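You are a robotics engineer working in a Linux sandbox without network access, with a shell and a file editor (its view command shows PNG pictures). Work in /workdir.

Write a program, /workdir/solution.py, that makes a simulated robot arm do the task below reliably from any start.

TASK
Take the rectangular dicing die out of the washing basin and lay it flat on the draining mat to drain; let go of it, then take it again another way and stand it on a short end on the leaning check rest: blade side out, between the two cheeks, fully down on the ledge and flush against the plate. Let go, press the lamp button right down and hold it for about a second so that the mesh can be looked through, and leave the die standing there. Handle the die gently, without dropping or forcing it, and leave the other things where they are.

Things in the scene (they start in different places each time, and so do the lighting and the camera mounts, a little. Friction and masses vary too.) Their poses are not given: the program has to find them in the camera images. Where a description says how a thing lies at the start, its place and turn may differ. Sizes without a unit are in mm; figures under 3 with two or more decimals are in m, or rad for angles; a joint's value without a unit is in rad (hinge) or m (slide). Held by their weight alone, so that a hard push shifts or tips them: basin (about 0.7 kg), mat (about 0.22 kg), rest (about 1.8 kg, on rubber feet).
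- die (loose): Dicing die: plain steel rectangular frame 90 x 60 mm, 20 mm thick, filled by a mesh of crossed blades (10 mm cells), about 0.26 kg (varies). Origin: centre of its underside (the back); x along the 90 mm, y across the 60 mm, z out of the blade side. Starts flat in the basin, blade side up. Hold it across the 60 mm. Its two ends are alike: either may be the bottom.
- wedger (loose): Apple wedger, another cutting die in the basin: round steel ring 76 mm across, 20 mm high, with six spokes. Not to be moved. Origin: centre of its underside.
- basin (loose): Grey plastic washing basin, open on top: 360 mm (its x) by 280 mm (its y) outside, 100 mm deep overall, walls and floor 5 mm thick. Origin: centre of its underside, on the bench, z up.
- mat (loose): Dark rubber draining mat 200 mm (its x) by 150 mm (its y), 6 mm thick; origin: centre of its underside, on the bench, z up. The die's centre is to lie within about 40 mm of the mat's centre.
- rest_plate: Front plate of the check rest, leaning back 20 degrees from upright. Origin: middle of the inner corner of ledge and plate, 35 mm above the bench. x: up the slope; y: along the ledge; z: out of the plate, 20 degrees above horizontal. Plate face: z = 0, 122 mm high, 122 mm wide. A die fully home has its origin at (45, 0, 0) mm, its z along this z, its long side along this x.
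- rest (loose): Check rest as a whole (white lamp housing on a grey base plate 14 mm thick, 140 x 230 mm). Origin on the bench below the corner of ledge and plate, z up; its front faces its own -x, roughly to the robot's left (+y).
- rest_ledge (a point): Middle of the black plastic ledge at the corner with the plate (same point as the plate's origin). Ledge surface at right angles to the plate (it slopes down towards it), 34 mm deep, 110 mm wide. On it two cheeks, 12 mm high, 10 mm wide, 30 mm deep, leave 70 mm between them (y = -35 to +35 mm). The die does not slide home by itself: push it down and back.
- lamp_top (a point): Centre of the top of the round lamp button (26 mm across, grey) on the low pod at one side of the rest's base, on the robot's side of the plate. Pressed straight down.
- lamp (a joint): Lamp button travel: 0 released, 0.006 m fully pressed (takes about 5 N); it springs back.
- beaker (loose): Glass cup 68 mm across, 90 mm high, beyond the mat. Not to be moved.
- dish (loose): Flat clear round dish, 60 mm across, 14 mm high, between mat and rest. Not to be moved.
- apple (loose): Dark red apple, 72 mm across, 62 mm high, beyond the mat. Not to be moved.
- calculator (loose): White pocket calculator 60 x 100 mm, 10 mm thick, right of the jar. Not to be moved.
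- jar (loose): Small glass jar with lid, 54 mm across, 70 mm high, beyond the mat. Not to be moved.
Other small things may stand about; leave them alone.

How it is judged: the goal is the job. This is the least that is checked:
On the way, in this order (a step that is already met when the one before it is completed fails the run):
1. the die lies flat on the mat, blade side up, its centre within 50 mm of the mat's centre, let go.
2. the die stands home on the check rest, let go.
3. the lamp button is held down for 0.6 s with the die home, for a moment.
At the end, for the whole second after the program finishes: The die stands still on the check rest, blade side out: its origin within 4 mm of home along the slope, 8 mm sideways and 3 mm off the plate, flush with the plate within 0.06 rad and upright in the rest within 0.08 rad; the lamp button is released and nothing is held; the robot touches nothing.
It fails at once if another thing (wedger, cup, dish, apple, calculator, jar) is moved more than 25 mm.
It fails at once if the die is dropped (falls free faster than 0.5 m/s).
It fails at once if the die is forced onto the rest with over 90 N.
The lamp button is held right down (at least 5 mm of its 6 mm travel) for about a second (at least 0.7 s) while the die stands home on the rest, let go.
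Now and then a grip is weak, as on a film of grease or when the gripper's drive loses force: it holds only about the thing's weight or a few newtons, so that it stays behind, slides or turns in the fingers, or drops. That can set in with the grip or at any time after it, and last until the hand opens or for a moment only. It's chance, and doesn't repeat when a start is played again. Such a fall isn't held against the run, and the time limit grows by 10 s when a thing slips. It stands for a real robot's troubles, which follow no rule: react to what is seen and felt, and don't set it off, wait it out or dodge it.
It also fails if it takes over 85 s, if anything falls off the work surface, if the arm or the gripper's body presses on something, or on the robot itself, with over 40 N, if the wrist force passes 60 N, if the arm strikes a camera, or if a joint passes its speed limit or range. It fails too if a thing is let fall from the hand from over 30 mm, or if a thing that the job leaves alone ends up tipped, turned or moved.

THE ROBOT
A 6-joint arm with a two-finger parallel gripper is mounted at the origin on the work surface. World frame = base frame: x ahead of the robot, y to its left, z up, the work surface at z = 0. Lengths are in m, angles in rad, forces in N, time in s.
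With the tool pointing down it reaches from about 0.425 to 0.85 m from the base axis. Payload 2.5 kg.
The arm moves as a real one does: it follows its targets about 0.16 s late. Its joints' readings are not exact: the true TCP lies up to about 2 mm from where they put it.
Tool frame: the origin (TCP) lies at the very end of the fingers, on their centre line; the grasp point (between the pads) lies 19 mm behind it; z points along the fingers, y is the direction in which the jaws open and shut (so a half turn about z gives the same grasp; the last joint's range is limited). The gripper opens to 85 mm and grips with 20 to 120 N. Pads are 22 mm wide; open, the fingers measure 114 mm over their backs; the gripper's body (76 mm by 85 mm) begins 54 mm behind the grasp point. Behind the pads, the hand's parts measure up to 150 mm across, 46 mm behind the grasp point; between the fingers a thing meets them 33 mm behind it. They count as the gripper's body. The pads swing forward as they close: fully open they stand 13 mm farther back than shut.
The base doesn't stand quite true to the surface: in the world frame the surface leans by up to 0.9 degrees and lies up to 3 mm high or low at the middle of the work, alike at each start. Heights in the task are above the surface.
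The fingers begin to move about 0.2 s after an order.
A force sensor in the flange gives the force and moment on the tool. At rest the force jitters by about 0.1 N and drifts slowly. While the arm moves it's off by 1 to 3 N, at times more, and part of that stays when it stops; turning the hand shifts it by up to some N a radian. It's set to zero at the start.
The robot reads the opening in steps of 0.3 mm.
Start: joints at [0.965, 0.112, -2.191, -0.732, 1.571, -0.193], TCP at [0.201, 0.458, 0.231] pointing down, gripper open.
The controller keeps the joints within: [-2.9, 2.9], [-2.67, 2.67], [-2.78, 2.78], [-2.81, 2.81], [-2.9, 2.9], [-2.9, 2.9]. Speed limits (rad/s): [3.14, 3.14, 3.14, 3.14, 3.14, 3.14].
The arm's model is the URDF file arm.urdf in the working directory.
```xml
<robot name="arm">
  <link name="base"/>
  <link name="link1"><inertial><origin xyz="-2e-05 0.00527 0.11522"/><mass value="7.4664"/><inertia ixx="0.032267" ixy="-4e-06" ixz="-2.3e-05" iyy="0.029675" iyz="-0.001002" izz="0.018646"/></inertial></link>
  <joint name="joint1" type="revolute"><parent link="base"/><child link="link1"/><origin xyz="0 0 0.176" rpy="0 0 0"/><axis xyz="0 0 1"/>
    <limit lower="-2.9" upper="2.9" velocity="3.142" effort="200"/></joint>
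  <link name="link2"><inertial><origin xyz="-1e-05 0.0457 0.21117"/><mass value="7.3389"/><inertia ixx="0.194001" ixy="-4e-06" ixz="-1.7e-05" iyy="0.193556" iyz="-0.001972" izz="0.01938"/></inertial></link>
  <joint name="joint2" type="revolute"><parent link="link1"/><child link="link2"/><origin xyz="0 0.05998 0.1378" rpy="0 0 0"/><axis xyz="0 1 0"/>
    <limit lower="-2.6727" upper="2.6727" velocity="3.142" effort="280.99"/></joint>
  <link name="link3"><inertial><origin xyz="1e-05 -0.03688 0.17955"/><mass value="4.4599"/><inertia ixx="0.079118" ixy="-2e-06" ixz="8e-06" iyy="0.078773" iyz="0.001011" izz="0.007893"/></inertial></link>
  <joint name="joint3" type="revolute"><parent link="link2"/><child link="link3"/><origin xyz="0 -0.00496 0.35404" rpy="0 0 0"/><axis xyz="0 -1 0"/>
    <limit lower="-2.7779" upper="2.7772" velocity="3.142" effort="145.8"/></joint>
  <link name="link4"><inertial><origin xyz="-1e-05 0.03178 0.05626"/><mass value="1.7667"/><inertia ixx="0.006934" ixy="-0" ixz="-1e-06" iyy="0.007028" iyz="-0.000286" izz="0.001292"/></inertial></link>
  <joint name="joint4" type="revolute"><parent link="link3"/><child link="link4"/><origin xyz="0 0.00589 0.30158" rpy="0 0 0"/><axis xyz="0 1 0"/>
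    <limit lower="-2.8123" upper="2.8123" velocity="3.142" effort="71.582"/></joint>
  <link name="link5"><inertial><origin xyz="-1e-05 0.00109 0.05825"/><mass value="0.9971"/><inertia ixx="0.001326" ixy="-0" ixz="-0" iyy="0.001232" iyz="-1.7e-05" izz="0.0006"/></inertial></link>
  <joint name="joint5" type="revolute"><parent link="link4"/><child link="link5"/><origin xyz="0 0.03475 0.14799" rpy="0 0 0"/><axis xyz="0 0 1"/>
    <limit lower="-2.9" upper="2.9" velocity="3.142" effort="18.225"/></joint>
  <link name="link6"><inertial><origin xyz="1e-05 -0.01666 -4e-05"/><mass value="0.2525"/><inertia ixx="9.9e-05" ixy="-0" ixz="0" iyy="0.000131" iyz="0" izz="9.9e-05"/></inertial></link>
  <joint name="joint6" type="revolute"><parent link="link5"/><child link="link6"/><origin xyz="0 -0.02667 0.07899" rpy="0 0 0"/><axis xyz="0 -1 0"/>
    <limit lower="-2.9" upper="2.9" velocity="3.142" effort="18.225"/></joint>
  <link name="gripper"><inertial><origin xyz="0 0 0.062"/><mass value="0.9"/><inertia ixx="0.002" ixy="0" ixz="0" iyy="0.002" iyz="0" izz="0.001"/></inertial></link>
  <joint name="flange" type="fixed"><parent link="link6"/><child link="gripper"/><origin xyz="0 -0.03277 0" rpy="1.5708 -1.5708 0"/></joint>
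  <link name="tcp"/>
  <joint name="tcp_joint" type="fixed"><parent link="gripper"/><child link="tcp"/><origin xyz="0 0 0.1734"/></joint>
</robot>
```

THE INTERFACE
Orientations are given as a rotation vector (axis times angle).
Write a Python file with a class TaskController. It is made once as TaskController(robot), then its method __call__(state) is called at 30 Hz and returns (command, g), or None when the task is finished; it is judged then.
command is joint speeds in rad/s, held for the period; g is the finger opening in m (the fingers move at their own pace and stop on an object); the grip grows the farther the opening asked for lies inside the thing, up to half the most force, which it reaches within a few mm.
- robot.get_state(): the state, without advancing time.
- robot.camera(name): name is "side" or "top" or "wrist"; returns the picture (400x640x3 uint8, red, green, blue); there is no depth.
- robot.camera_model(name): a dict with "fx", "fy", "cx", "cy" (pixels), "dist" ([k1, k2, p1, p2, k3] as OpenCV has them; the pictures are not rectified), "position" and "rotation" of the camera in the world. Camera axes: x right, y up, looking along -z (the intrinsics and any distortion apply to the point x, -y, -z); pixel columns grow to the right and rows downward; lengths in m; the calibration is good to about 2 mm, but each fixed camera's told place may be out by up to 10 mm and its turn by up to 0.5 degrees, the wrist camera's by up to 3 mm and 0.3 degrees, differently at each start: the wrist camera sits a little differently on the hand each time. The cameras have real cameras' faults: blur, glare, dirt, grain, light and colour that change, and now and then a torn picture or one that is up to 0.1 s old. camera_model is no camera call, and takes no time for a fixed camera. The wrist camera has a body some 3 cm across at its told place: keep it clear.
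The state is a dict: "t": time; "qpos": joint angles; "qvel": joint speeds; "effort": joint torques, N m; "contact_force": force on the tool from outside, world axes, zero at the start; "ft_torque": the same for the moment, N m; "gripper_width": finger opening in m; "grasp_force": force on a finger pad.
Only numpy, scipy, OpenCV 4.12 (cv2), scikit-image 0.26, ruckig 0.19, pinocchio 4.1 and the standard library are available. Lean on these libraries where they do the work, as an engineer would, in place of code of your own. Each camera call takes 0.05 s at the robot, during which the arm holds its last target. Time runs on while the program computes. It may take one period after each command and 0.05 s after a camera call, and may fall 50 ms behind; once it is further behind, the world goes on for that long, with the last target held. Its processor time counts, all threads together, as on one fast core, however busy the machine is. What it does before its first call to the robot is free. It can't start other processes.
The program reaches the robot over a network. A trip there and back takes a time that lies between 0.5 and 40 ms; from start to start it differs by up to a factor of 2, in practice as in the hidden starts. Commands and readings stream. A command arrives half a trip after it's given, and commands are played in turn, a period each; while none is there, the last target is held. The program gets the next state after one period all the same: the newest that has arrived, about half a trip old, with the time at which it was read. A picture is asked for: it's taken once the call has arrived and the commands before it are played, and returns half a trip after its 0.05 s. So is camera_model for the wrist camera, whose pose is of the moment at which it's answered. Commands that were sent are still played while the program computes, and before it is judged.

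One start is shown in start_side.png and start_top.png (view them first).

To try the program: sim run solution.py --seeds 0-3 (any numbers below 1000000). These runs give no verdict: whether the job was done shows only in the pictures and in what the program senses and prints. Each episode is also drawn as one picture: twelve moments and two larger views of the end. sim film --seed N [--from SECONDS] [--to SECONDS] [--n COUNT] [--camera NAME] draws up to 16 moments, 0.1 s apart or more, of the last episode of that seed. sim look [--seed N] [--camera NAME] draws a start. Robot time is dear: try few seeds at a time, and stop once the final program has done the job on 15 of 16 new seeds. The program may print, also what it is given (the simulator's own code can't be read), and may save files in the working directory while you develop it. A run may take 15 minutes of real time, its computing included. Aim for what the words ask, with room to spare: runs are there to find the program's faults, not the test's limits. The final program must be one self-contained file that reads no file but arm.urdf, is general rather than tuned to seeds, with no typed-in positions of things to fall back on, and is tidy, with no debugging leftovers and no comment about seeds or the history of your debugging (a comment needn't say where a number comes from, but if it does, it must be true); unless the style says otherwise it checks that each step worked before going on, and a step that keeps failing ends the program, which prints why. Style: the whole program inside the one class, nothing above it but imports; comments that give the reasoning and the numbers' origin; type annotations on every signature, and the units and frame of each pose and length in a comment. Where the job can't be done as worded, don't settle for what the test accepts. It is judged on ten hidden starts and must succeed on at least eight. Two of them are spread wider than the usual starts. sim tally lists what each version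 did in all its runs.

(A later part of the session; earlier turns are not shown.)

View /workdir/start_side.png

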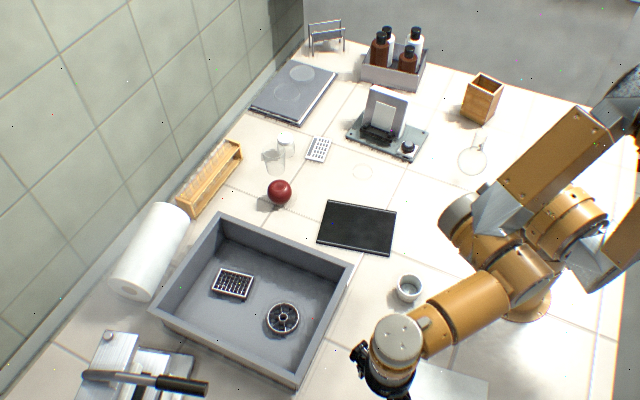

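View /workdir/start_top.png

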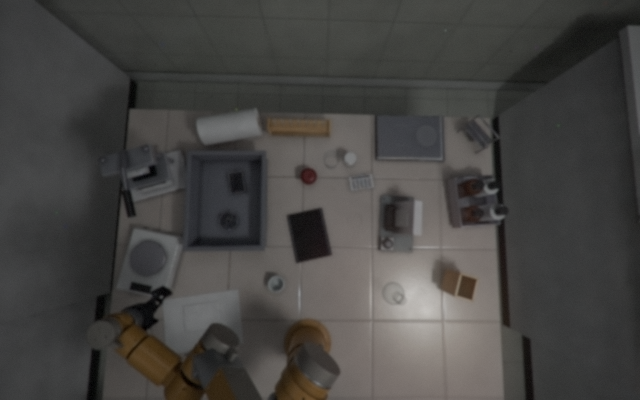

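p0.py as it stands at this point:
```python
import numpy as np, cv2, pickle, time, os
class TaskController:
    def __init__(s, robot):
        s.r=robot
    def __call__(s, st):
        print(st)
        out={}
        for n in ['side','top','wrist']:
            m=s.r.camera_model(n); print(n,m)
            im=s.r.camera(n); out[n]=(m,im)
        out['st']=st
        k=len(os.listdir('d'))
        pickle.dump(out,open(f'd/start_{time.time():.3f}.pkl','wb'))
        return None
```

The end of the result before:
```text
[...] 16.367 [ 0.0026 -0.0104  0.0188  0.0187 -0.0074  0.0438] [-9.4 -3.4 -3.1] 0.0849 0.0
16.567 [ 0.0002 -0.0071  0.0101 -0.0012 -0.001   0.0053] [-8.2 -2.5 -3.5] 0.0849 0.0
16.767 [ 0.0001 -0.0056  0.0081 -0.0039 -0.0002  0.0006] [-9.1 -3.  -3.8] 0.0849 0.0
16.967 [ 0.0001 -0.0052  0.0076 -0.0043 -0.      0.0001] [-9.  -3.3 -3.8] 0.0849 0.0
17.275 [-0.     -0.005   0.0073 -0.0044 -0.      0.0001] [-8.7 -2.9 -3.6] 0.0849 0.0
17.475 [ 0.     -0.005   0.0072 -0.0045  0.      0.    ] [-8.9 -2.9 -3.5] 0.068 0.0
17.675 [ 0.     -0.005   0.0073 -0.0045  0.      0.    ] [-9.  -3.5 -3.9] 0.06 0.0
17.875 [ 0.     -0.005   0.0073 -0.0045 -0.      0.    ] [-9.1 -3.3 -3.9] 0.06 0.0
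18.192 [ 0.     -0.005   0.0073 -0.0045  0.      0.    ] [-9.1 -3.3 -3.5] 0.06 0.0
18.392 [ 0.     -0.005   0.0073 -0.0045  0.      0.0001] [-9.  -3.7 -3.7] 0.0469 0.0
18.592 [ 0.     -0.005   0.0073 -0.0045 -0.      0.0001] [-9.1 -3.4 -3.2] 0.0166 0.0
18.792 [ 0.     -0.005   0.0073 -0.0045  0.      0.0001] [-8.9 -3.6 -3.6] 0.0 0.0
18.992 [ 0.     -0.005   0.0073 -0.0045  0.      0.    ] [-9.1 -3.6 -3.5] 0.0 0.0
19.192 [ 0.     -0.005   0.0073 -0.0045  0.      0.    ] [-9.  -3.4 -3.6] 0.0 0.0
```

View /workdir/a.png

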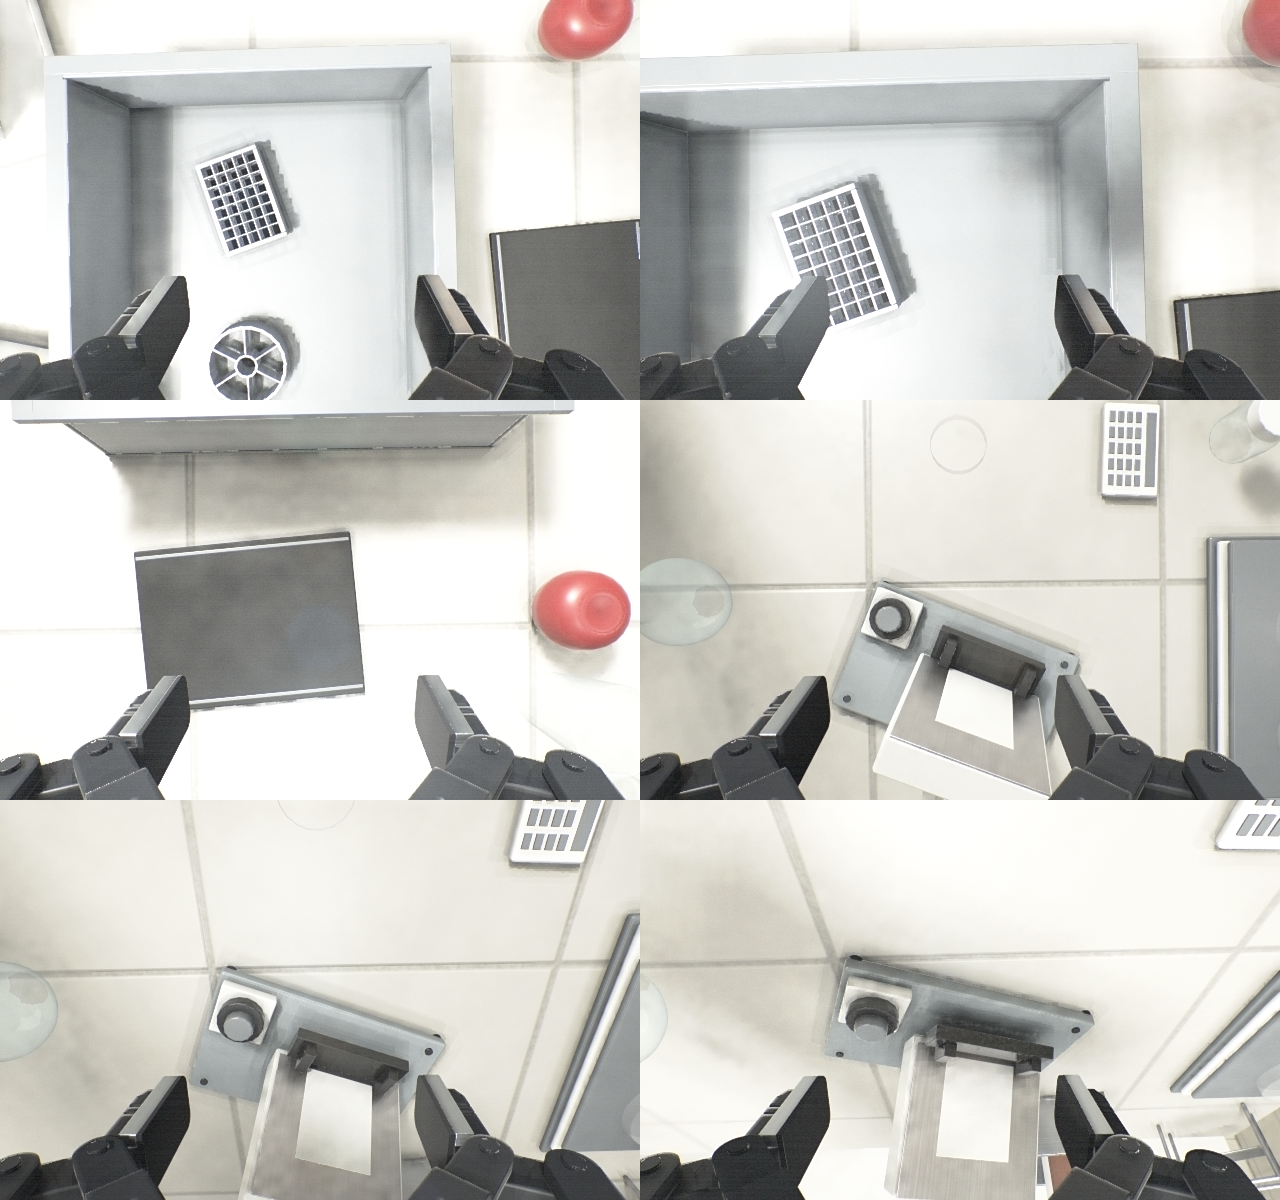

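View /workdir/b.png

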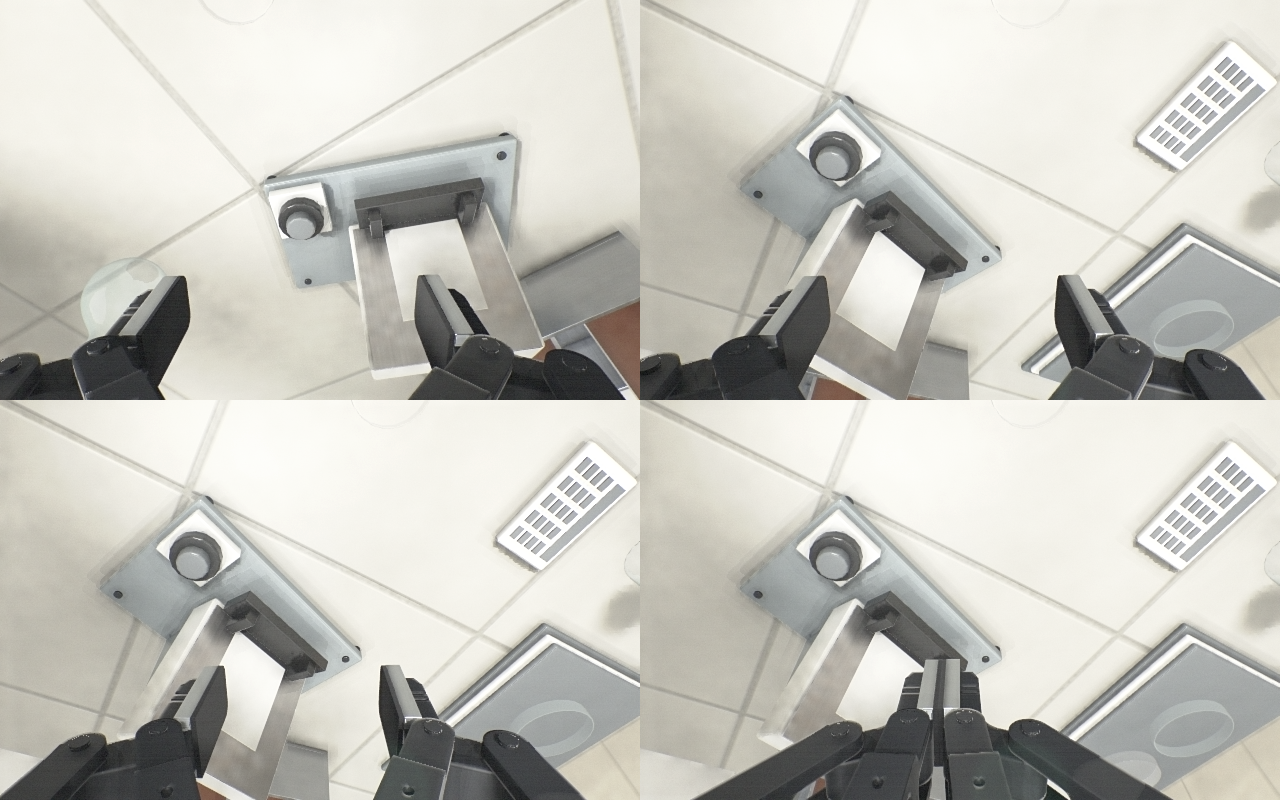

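```bash
cd /workdir; cp $(ls d/e_* | tail -1) d/explore0.pkl; python3 -c "
import pickle,glob,cv2,numpy as np
log,pics=pickle.load(open('d/explore0.pkl','rb'))
def crop(i,x,y,w=320,h=250,k=3): return cv2.resize(pics[i][1][y:y+h,x:x+w,::-1],None,fx=k,fy=k,interpolation=cv2.INTER_CUBIC)
cv2.imwrite('a.png',np.vstack([np.hstack([crop(5,170,150),crop(6,160,150)]),np.hstack([crop(7,170,150),crop(8,240,130)])]))
cv2.imwrite('b.png',np.hstack([crop(2,160,120,160,160,5),crop(3,120,170,160,160,5)]))
"
```

View /workdir/a.png

View /workdir/b.png

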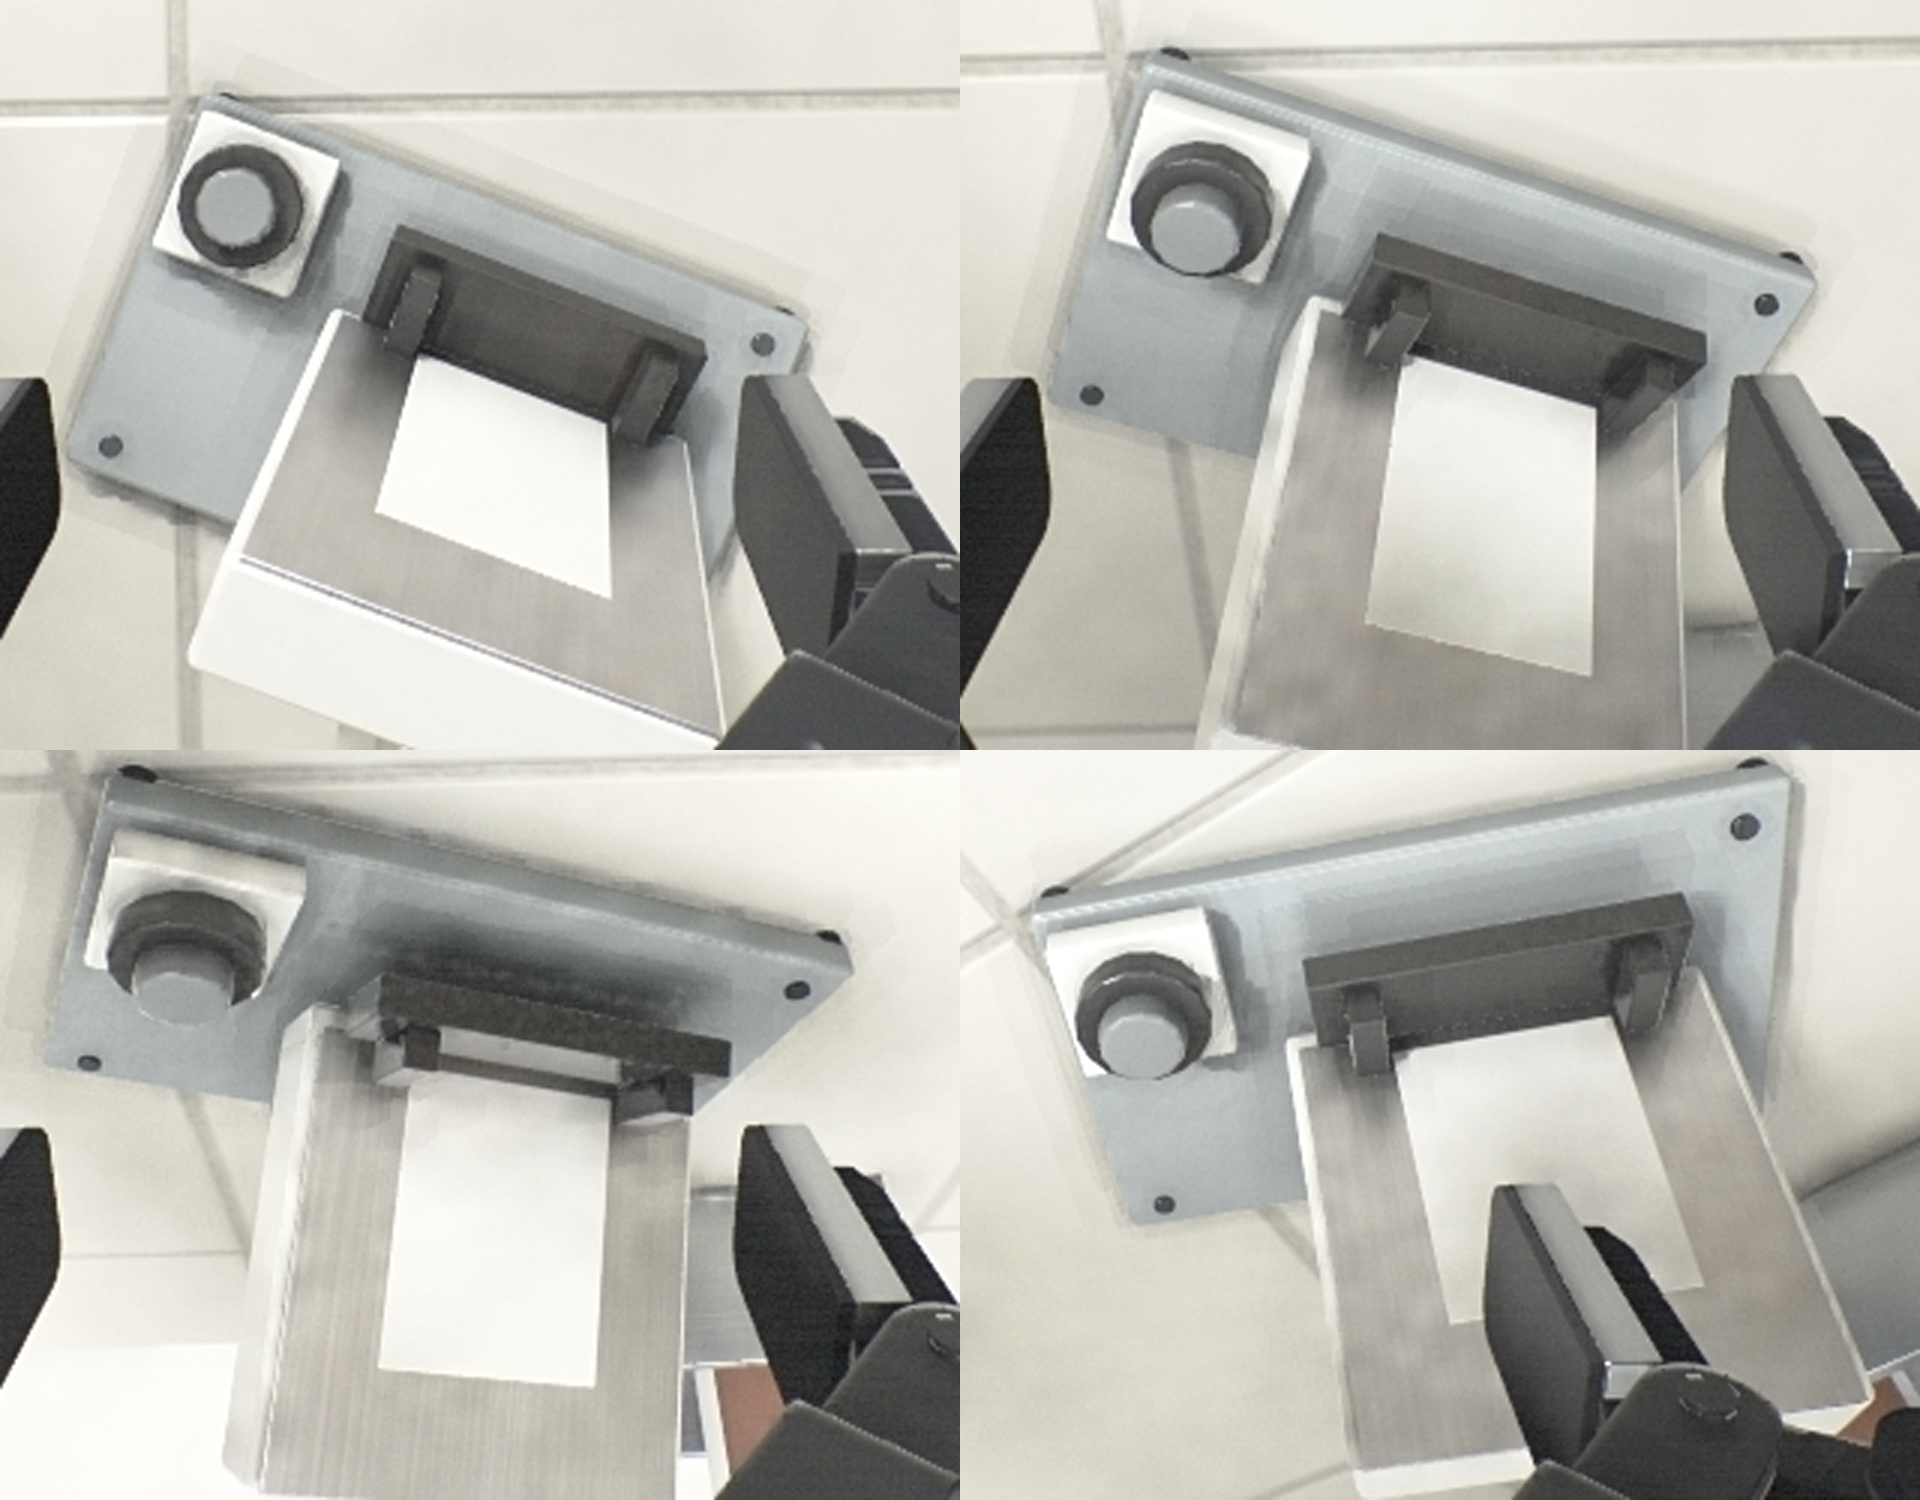

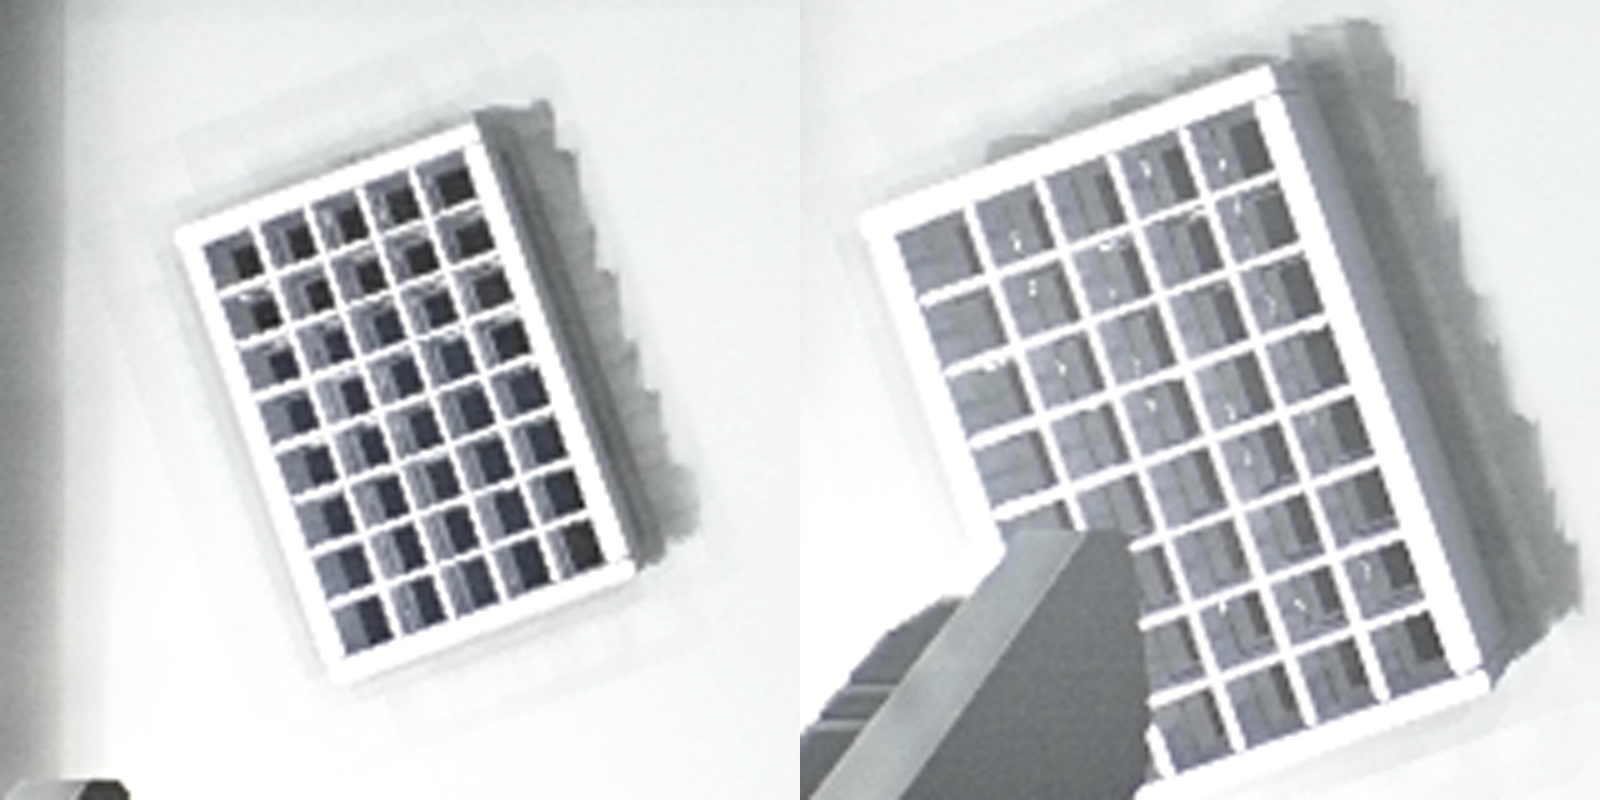

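```bash
cd /workdir; cat > tri.py <<'E'
import pickle,cv2,numpy as np
from scipy.spatial.transform import Rotation as R
from scipy.optimize import least_squares
np.set_printoptions(precision=1,suppress=True,linewidth=200)
log,pics=pickle.load(open('d/explore0.pkl','rb'))
org={5:(170,150,0,0),6:(160,150,960,0),7:(170,150,0,750),8:(240,130,960,750)}
P={
'winTL':{5:(376,511),6:(1367,622),7:(380,1367),8:(1451,1324)},
'winTR':{5:(612,598),6:(1592,676),7:(594,1387),8:(1704,1285)},
'winBL':{7:(409,1072)},
'winBR':{5:(606,423),6:(1596,408),7:(611,1099),8:(1611,1016)},
'scrBL':{5:(111,446),6:(1092,395),7:(89,1062),8:(1164,1204)},
'scrFR':{5:(763,344),6:(1766,304),7:(797,989),8:(1745,826)},
'btn':{5:(235,207),6:(1192,237),7:(180,998),8:(1141,1047)},
'ledgeLlow':{5:(399,225),6:(1378,233),7:(382,975),8:(1303,959)},
'ledgeRlow':{5:(704,343),6:(1705,335),7:(730,1041),8:(1686,893)},
'ledgeRup':{5:(706,358),6:(1706,364),7:(730,1075),8:(1693,921)},
'plateTL':{5:(241,556),8:(1353,1471)},
'podFR':{5:(340,160),6:(1308,160),7:(304,898),8:(1210,925)},
'podBL':{5:(153,246),6:(1107,238),7:(85,965),8:(1087,1075)},
'podFL':{5:(205,112),6:(1148,110),7:(110,858),8:(1048,955)},
'baseFR':{5:(808,325),6:(1816,284),7:(853,968),8:(1790,790)},
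'baseBL':{5:(66,455),6:(1050,402),7:(44,1066),8:(1135,1225)},
'baseFL':{5:(203,100),6:(1143,72),7:(106,803),8:(1035,922)},
}
P={k:v for k,v in P.items() if len(v)>1}
def proj(m,X,dc):
    Rc=R.from_rotvec(m['rotation']).as_matrix(); p=m['position']+Rc@dc[:3]; Rc=Rc@R.from_rotvec(dc[3:]).as_matrix()
    c=(Rc.T@(X-p))*[1,-1,-1]
    K=np.array([[m['fx'],0,m['cx']],[0,m['fy'],m['cy']],[0,0,1]])
    return cv2.projectPoints(c[None],np.zeros(3),np.zeros(3),K,m['dist'])[0].ravel()
def res(x):
    r=[x[:3]/.002*.5,x[3:6]/.003*.5]
    for i,(k,v) in enumerate(P.items()):
        for j,uv in v.items():
            o=org[j]; u=(np.array(uv)-o[2:]+.5)/3-.5+o[:2]
            r.append(proj(pics[j][2],x[6+3*i:9+3*i],x[:6])-u)
    return np.concatenate(r)
s=least_squares(res,np.r_[np.zeros(6),np.tile([.45,-.33,.03],len(P))],loss='soft_l1',x_scale=.01)
print(s.x[:6]*1000,np.std(s.fun))
X=dict(zip(P,s.x[6:].reshape(-1,3)))
d=X['ledgeLlow']-X['ledgeRlow']+X['baseFL']-X['baseFR']+X['winTL']-X['winTR']; 
y=-d/np.linalg.norm(d); x=np.cross(y,[0,0,1]); x/=np.linalg.norm(x); z=np.cross(x,y); print(y*1000)
Rr=np.c_[x,y,z]; c,sn=np.cos(np.radians(20)),np.sin(np.radians(20))
Rp=np.array([[sn,0,-c],[0,1,0],[c,0,sn]])
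up=(X['ledgeRup']-y*.055); o=up-Rr@Rp@[0,0,.034]; print(o*1000)
for k,v in X.items():
    l=Rr.T@(v-o); print(k,(l+[0,0,.035])*1000,Rp.T@l*1000)
E
python3 tri.py
```

```text
[-0.3  4.1 -5.5 -2.7  2.2 -3.2] 0.5365457592800383
[ 933.  -359.9   -0.2]
[ 490.7 -411.2   35.5]
winTL [ 26.9 -30.5 119.9] [ 89.  -30.5   3.7]
winTR [ 26.9  33.9 119.9] [89.  33.9  3.7]
winBR [-0.2 33.5 42.1] [ 6.6 33.5  2.6]
scrBL [  72.1 -117.4   18.5] [   9.1 -117.4  -73.4]
scrFR [-40.   80.   16.3] [-31.2  80.   31.2]
btn [ -24.  -102.1   48.6] [   4.6 -102.1   27.2]
ledgeLlow [-36.2 -52.   37.8] [ -9.8 -52.   35. ]
ledgeRlow [-35.   55.5  36.8] [-10.3  55.5  33.5]
ledgeRup [-31.9  55.   46.6] [ 0. 55. 34.]
plateTL [ 38.3 -59.1 150. ] [121.1 -59.1   3.3]
podFR [-47.6 -77.2  27.7] [-23.1 -77.2  42.3]
podBL [   0.4 -126.    27.9] [  -6.5 -126.    -2.8]
podFL [ -46.8 -125.4   27. ] [ -23.5 -125.4   41.2]
baseFR [-51.1  93.2  13.5] [-37.7  93.2  40.6]
baseBL [  80.8 -130.5   17.9] [  11.6 -130.5  -81.8]
baseFL [ -49.8 -130.    12.5] [ -38.2 -130.    39.1]
```

```bash
cd /workdir; sed -i '/print(st)/d; s/; print(n,m)//' p0.py; sim run p0.py --seeds 2-13 | tail -3; ls d; python3 -c "
import pickle,glob,cv2,numpy as np
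o=[pickle.load(open(p,'rb')) for p in sorted(glob.glob('d/start*'))]
ims=[x['top'][1][80:330,120:520,::-1] for x in o]+[np.zeros((250,400,3),np.uint8)]*2
cv2.imwrite('a.png',np.vstack([np.hstack(ims[i:i+4]) for i in (0,4,8,12)]))
ims=[cv2.resize(x['wrist'][1][...,::-1],(400,250)) for x in o]+[np.zeros((250,400,3),np.uint8)]*2
cv2.imwrite('b.png',np.vstack([np.hstack(ims[i:i+4]) for i in (0,4,8,12)]))
"
```

View /workdir/a.png

View /workdir/b.png

```text
seed 13: ran (1.57 s)
  peaks (forces smoothed over 0.04 s; joint_speed as a share of its limit): {'wrist_N': 0.31, 'joint_speed': 0.0}
12 run
e_1799217205.pkl
explore0.pkl
start_1799217000.039.pkl
start_1799217000.287.pkl
start_1799217407.410.pkl
start_1799217407.537.pkl
start_1799217407.581.pkl
start_1799217407.787.pkl
start_1799217415.042.pkl
start_1799217417.621.pkl
start_1799217418.154.pkl
start_1799217418.210.pkl
start_1799217423.634.pkl
start_1799217426.668.pkl
start_1799217427.110.pkl
start_1799217427.311.pkl
```

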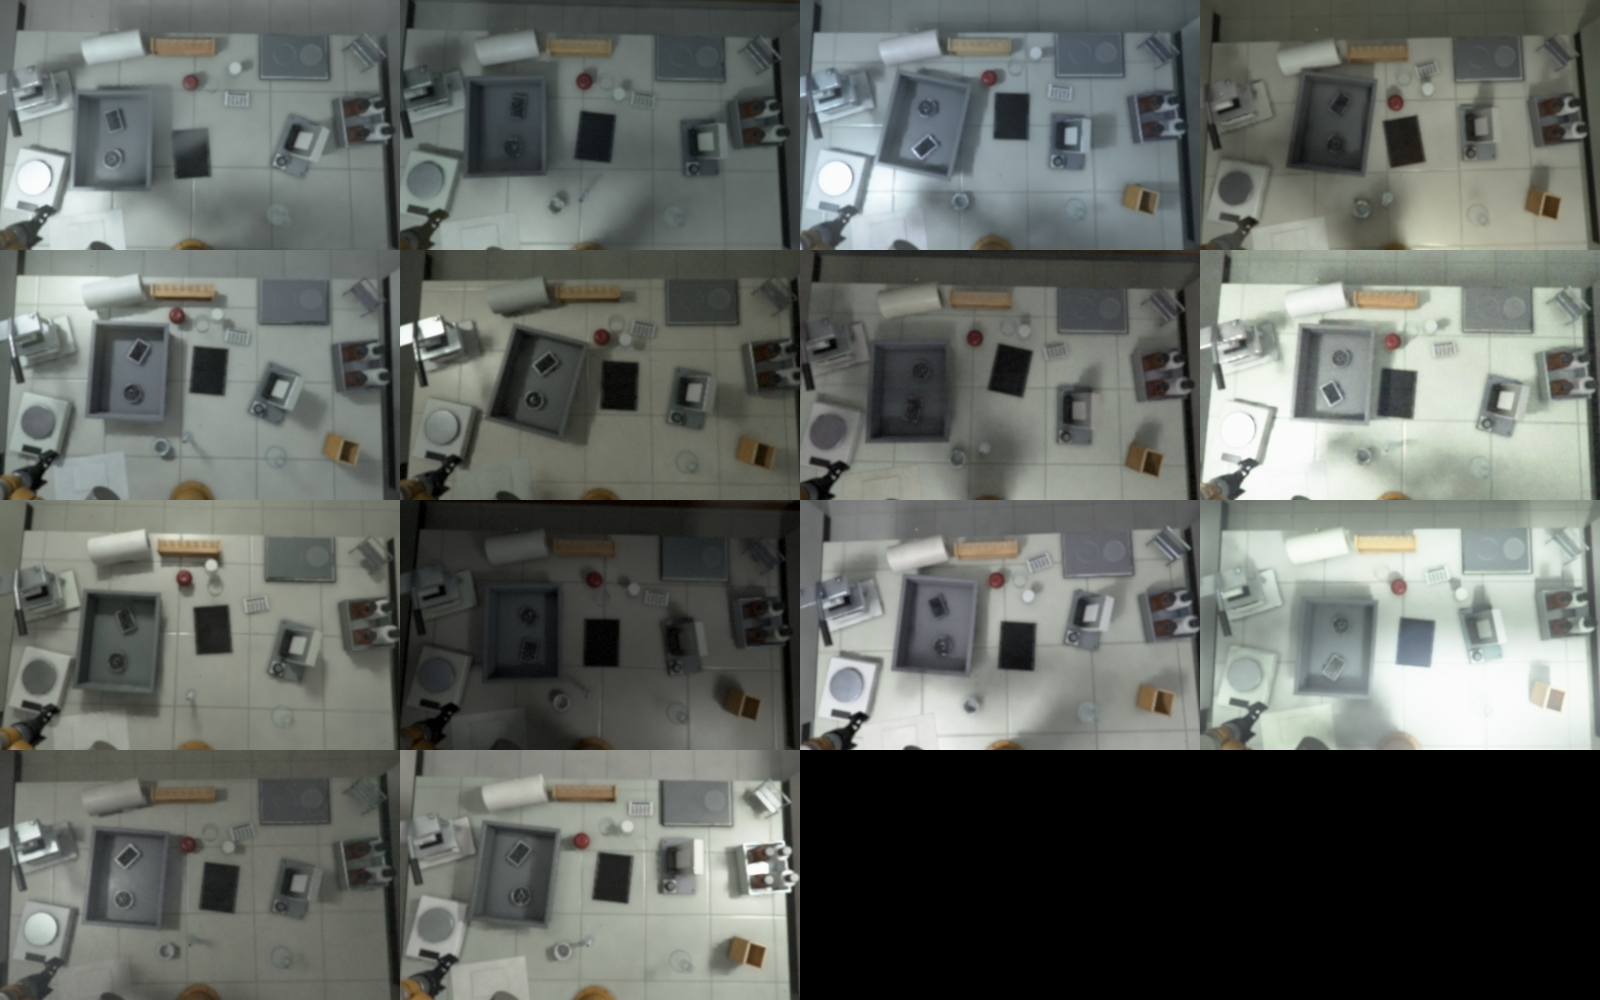

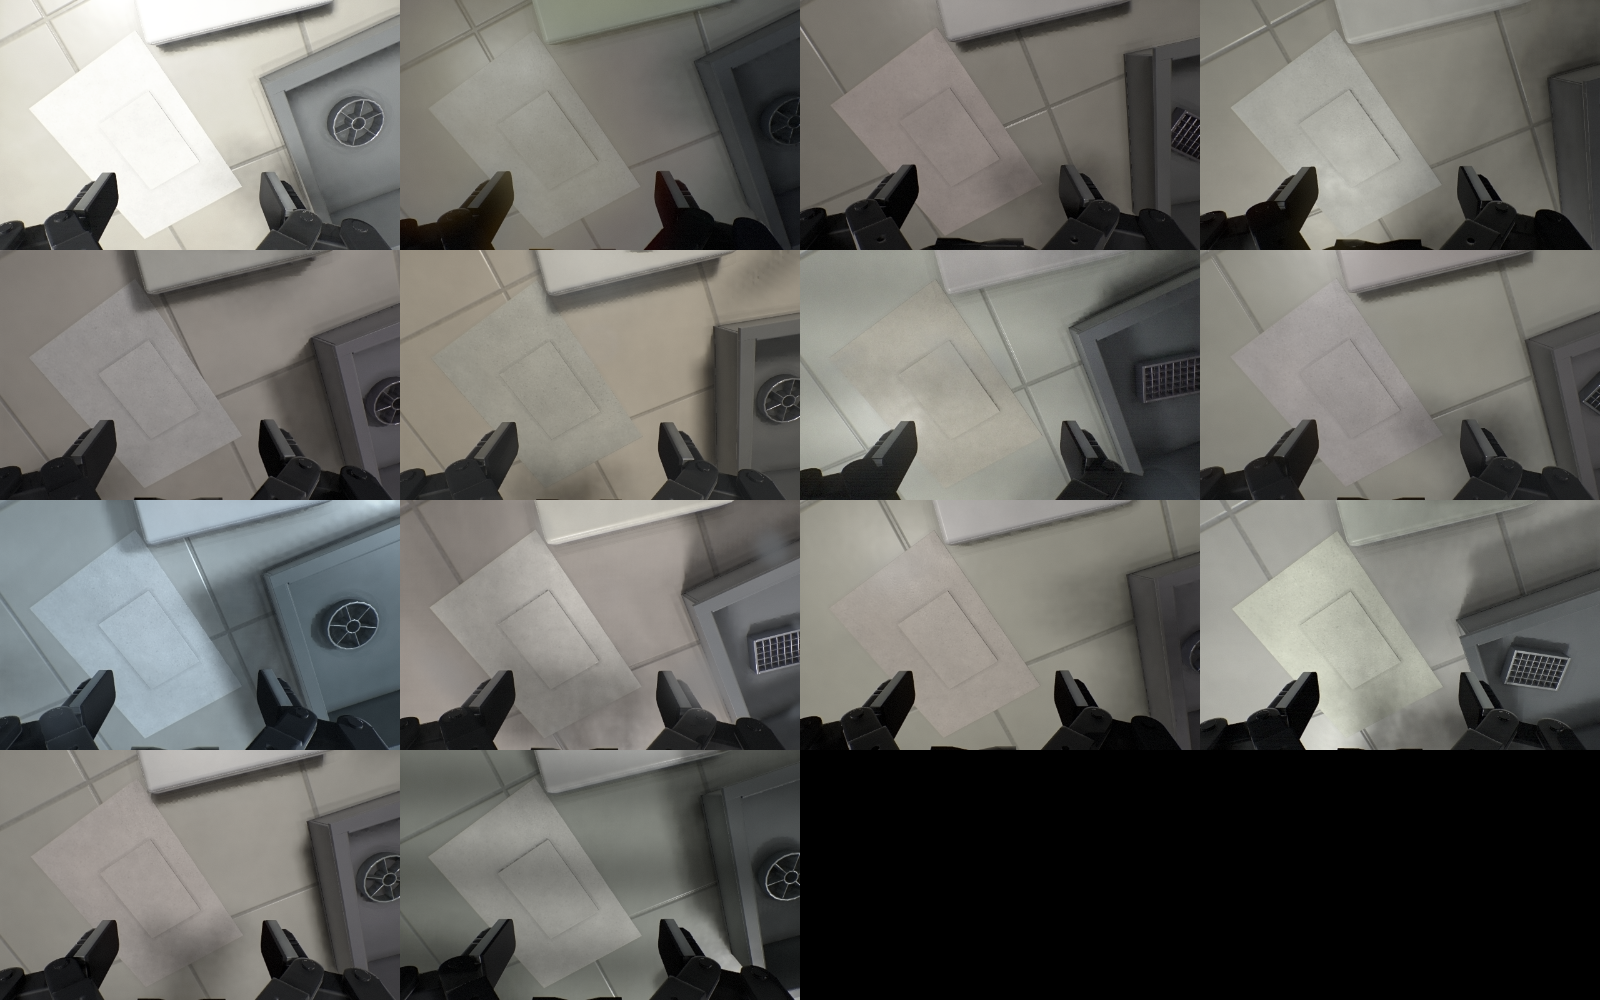

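```bash
cd /workdir; cat > per.py <<'E'
import cv2, numpy as np
from typing import NamedTuple
from scipy.optimize import least_squares
from scipy.spatial.transform import Rotation
class P:
    class View(NamedTuple):
        grey: np.ndarray
        K: np.ndarray
        pose: np.ndarray
        free: np.ndarray
    @staticmethod
    def pose(xyz=(0,0,0),yaw=0.,pitch=0.,roll=0.):
        T=np.eye(4); T[:3,:3]=Rotation.from_euler('ZYX',[yaw,pitch,roll]).as_matrix(); T[:3,3]=xyz; return T
    def view(s,im,m):
        K=np.array([[m['fx'],0,m['cx']],[0,m['fy'],m['cy']],[0,0,1]])
        g=cv2.undistort(cv2.cvtColor(im,cv2.COLOR_RGB2GRAY),K,np.asarray(m['dist']))
        T=np.eye(4); T[:3,:3]=Rotation.from_rotvec(m['rotation']).as_matrix()@np.diag([1,-1,-1]); T[:3,3]=m['position']
        return s.View(np.log(g.astype(np.float32)+12),K,T,np.ones(g.shape,np.uint8))
    def project(s,v,T,p):
        M=v.K@(np.linalg.inv(v.pose)@T)[:3]; u=p@M[:,:3].T+M[:,3]; return u[:,:2]/u[:,2:]
    def rectify(s,v,T,half,res):
        n=np.round(np.array(half)/res).astype(int)
        H=v.K@(np.linalg.inv(v.pose)@T)[:3][:,[0,1,3]]@np.array([[res,0,-n[0]*res],[0,res,-n[1]*res],[0,0,1]])
        return cv2.warpPerspective(v.grey,H,tuple(2*n+1),flags=cv2.INTER_LINEAR|cv2.WARP_INVERSE_MAP,borderMode=cv2.BORDER_REPLICATE)
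E
cat > t1.py <<'E'
from per import *
import pickle
s=P(); log,pics=pickle.load(open('d/explore0.pkl','rb'))
v=s.view(*pics[2][1:3])
def back(v,uv,z):
    d=v.pose[:3,:3]@np.linalg.solve(v.K,[*uv,1]); return v.pose[:3,3]+d*(z-v.pose[2,3])/d[2]
c=[back(v,np.array(u)/5+[160,120]-0.4,.025) for u in [(175,230),(476,120),(634,570),(335,684)]]
print(c,[np.linalg.norm(c[i]-c[i-1]) for i in range(4)])
d=c[0]-c[3]+c[1]-c[2]; T=s.pose(np.mean(c,0),np.arctan2(d[1],d[0]))
r=s.rectify(v,T,(.05,.035),.0001); r=np.exp(r)
from scipy.signal import find_peaks
from scipy.ndimage import gaussian_filter1d as gf
for p,n in ((r[150:550].mean(0),500),(r[:,150:850].mean(1),350)):
    p=gf(p,3); print((find_peaks(p,prominence=20)[0]-n)/10,(find_peaks(np.abs(np.gradient(p)),prominence=1)[0]-n)/10)
out=[cv2.normalize(r,None,0,255,32).astype(np.uint8)]
cv2.imwrite('b.png',out[0])
# rest ortho views
Tr=s.pose((.4907+.0017*.93,-.4112-.0006,0),np.arctan2(-.933,-.36))
ims=[]
for i in (5,6,7):
    v=s.view(*pics[i][1:3])
    ims.append(np.exp(s.rectify(v,Tr@s.pose((0,0,.014)),(.1,.15),.0004)))
cv2.imwrite('a.png',np.hstack(ims)-12)
E
python3 t1.py
```

View /workdir/a.png

```text
[array([0.58702464, 0.36969531, 0.025     ]), array([0.60732213, 0.31424685, 0.025     ]), array([0.52443474, 0.28503532, 0.025     ]), array([0.50343802, 0.33996745, 0.025     ])] [np.float64(0.08871565928590487), np.float64(0.05904675626279791), np.float64(0.08788420130166401), np.float64(0.05880817192340453)]
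[-43.1 -30.6 -20.5 -10.4  -0.2   9.9  20.   30.2  42.7] [-45.  -40.8 -31.4 -29.9 -21.3 -19.8 -11.3  -9.6  -1.    0.5   9.2  10.7
  16.7  19.4  20.8  26.5  29.5  31.   37.   40.4  44.4  46.6]
[-27.  -15.3  -5.    5.3  15.6  28.5] [-33.3 -29.3 -25.1 -18.9 -16.  -14.4  -9.1  -5.7  -4.1   0.7   4.6   6.2
  10.5  14.8  16.6  21.4  26.2  30.4]
[ WARN:0@2.134] global loadsave.cpp:1063 imwrite_ Unsupported depth image for selected encoder is fallbacked to CV_8U.
```

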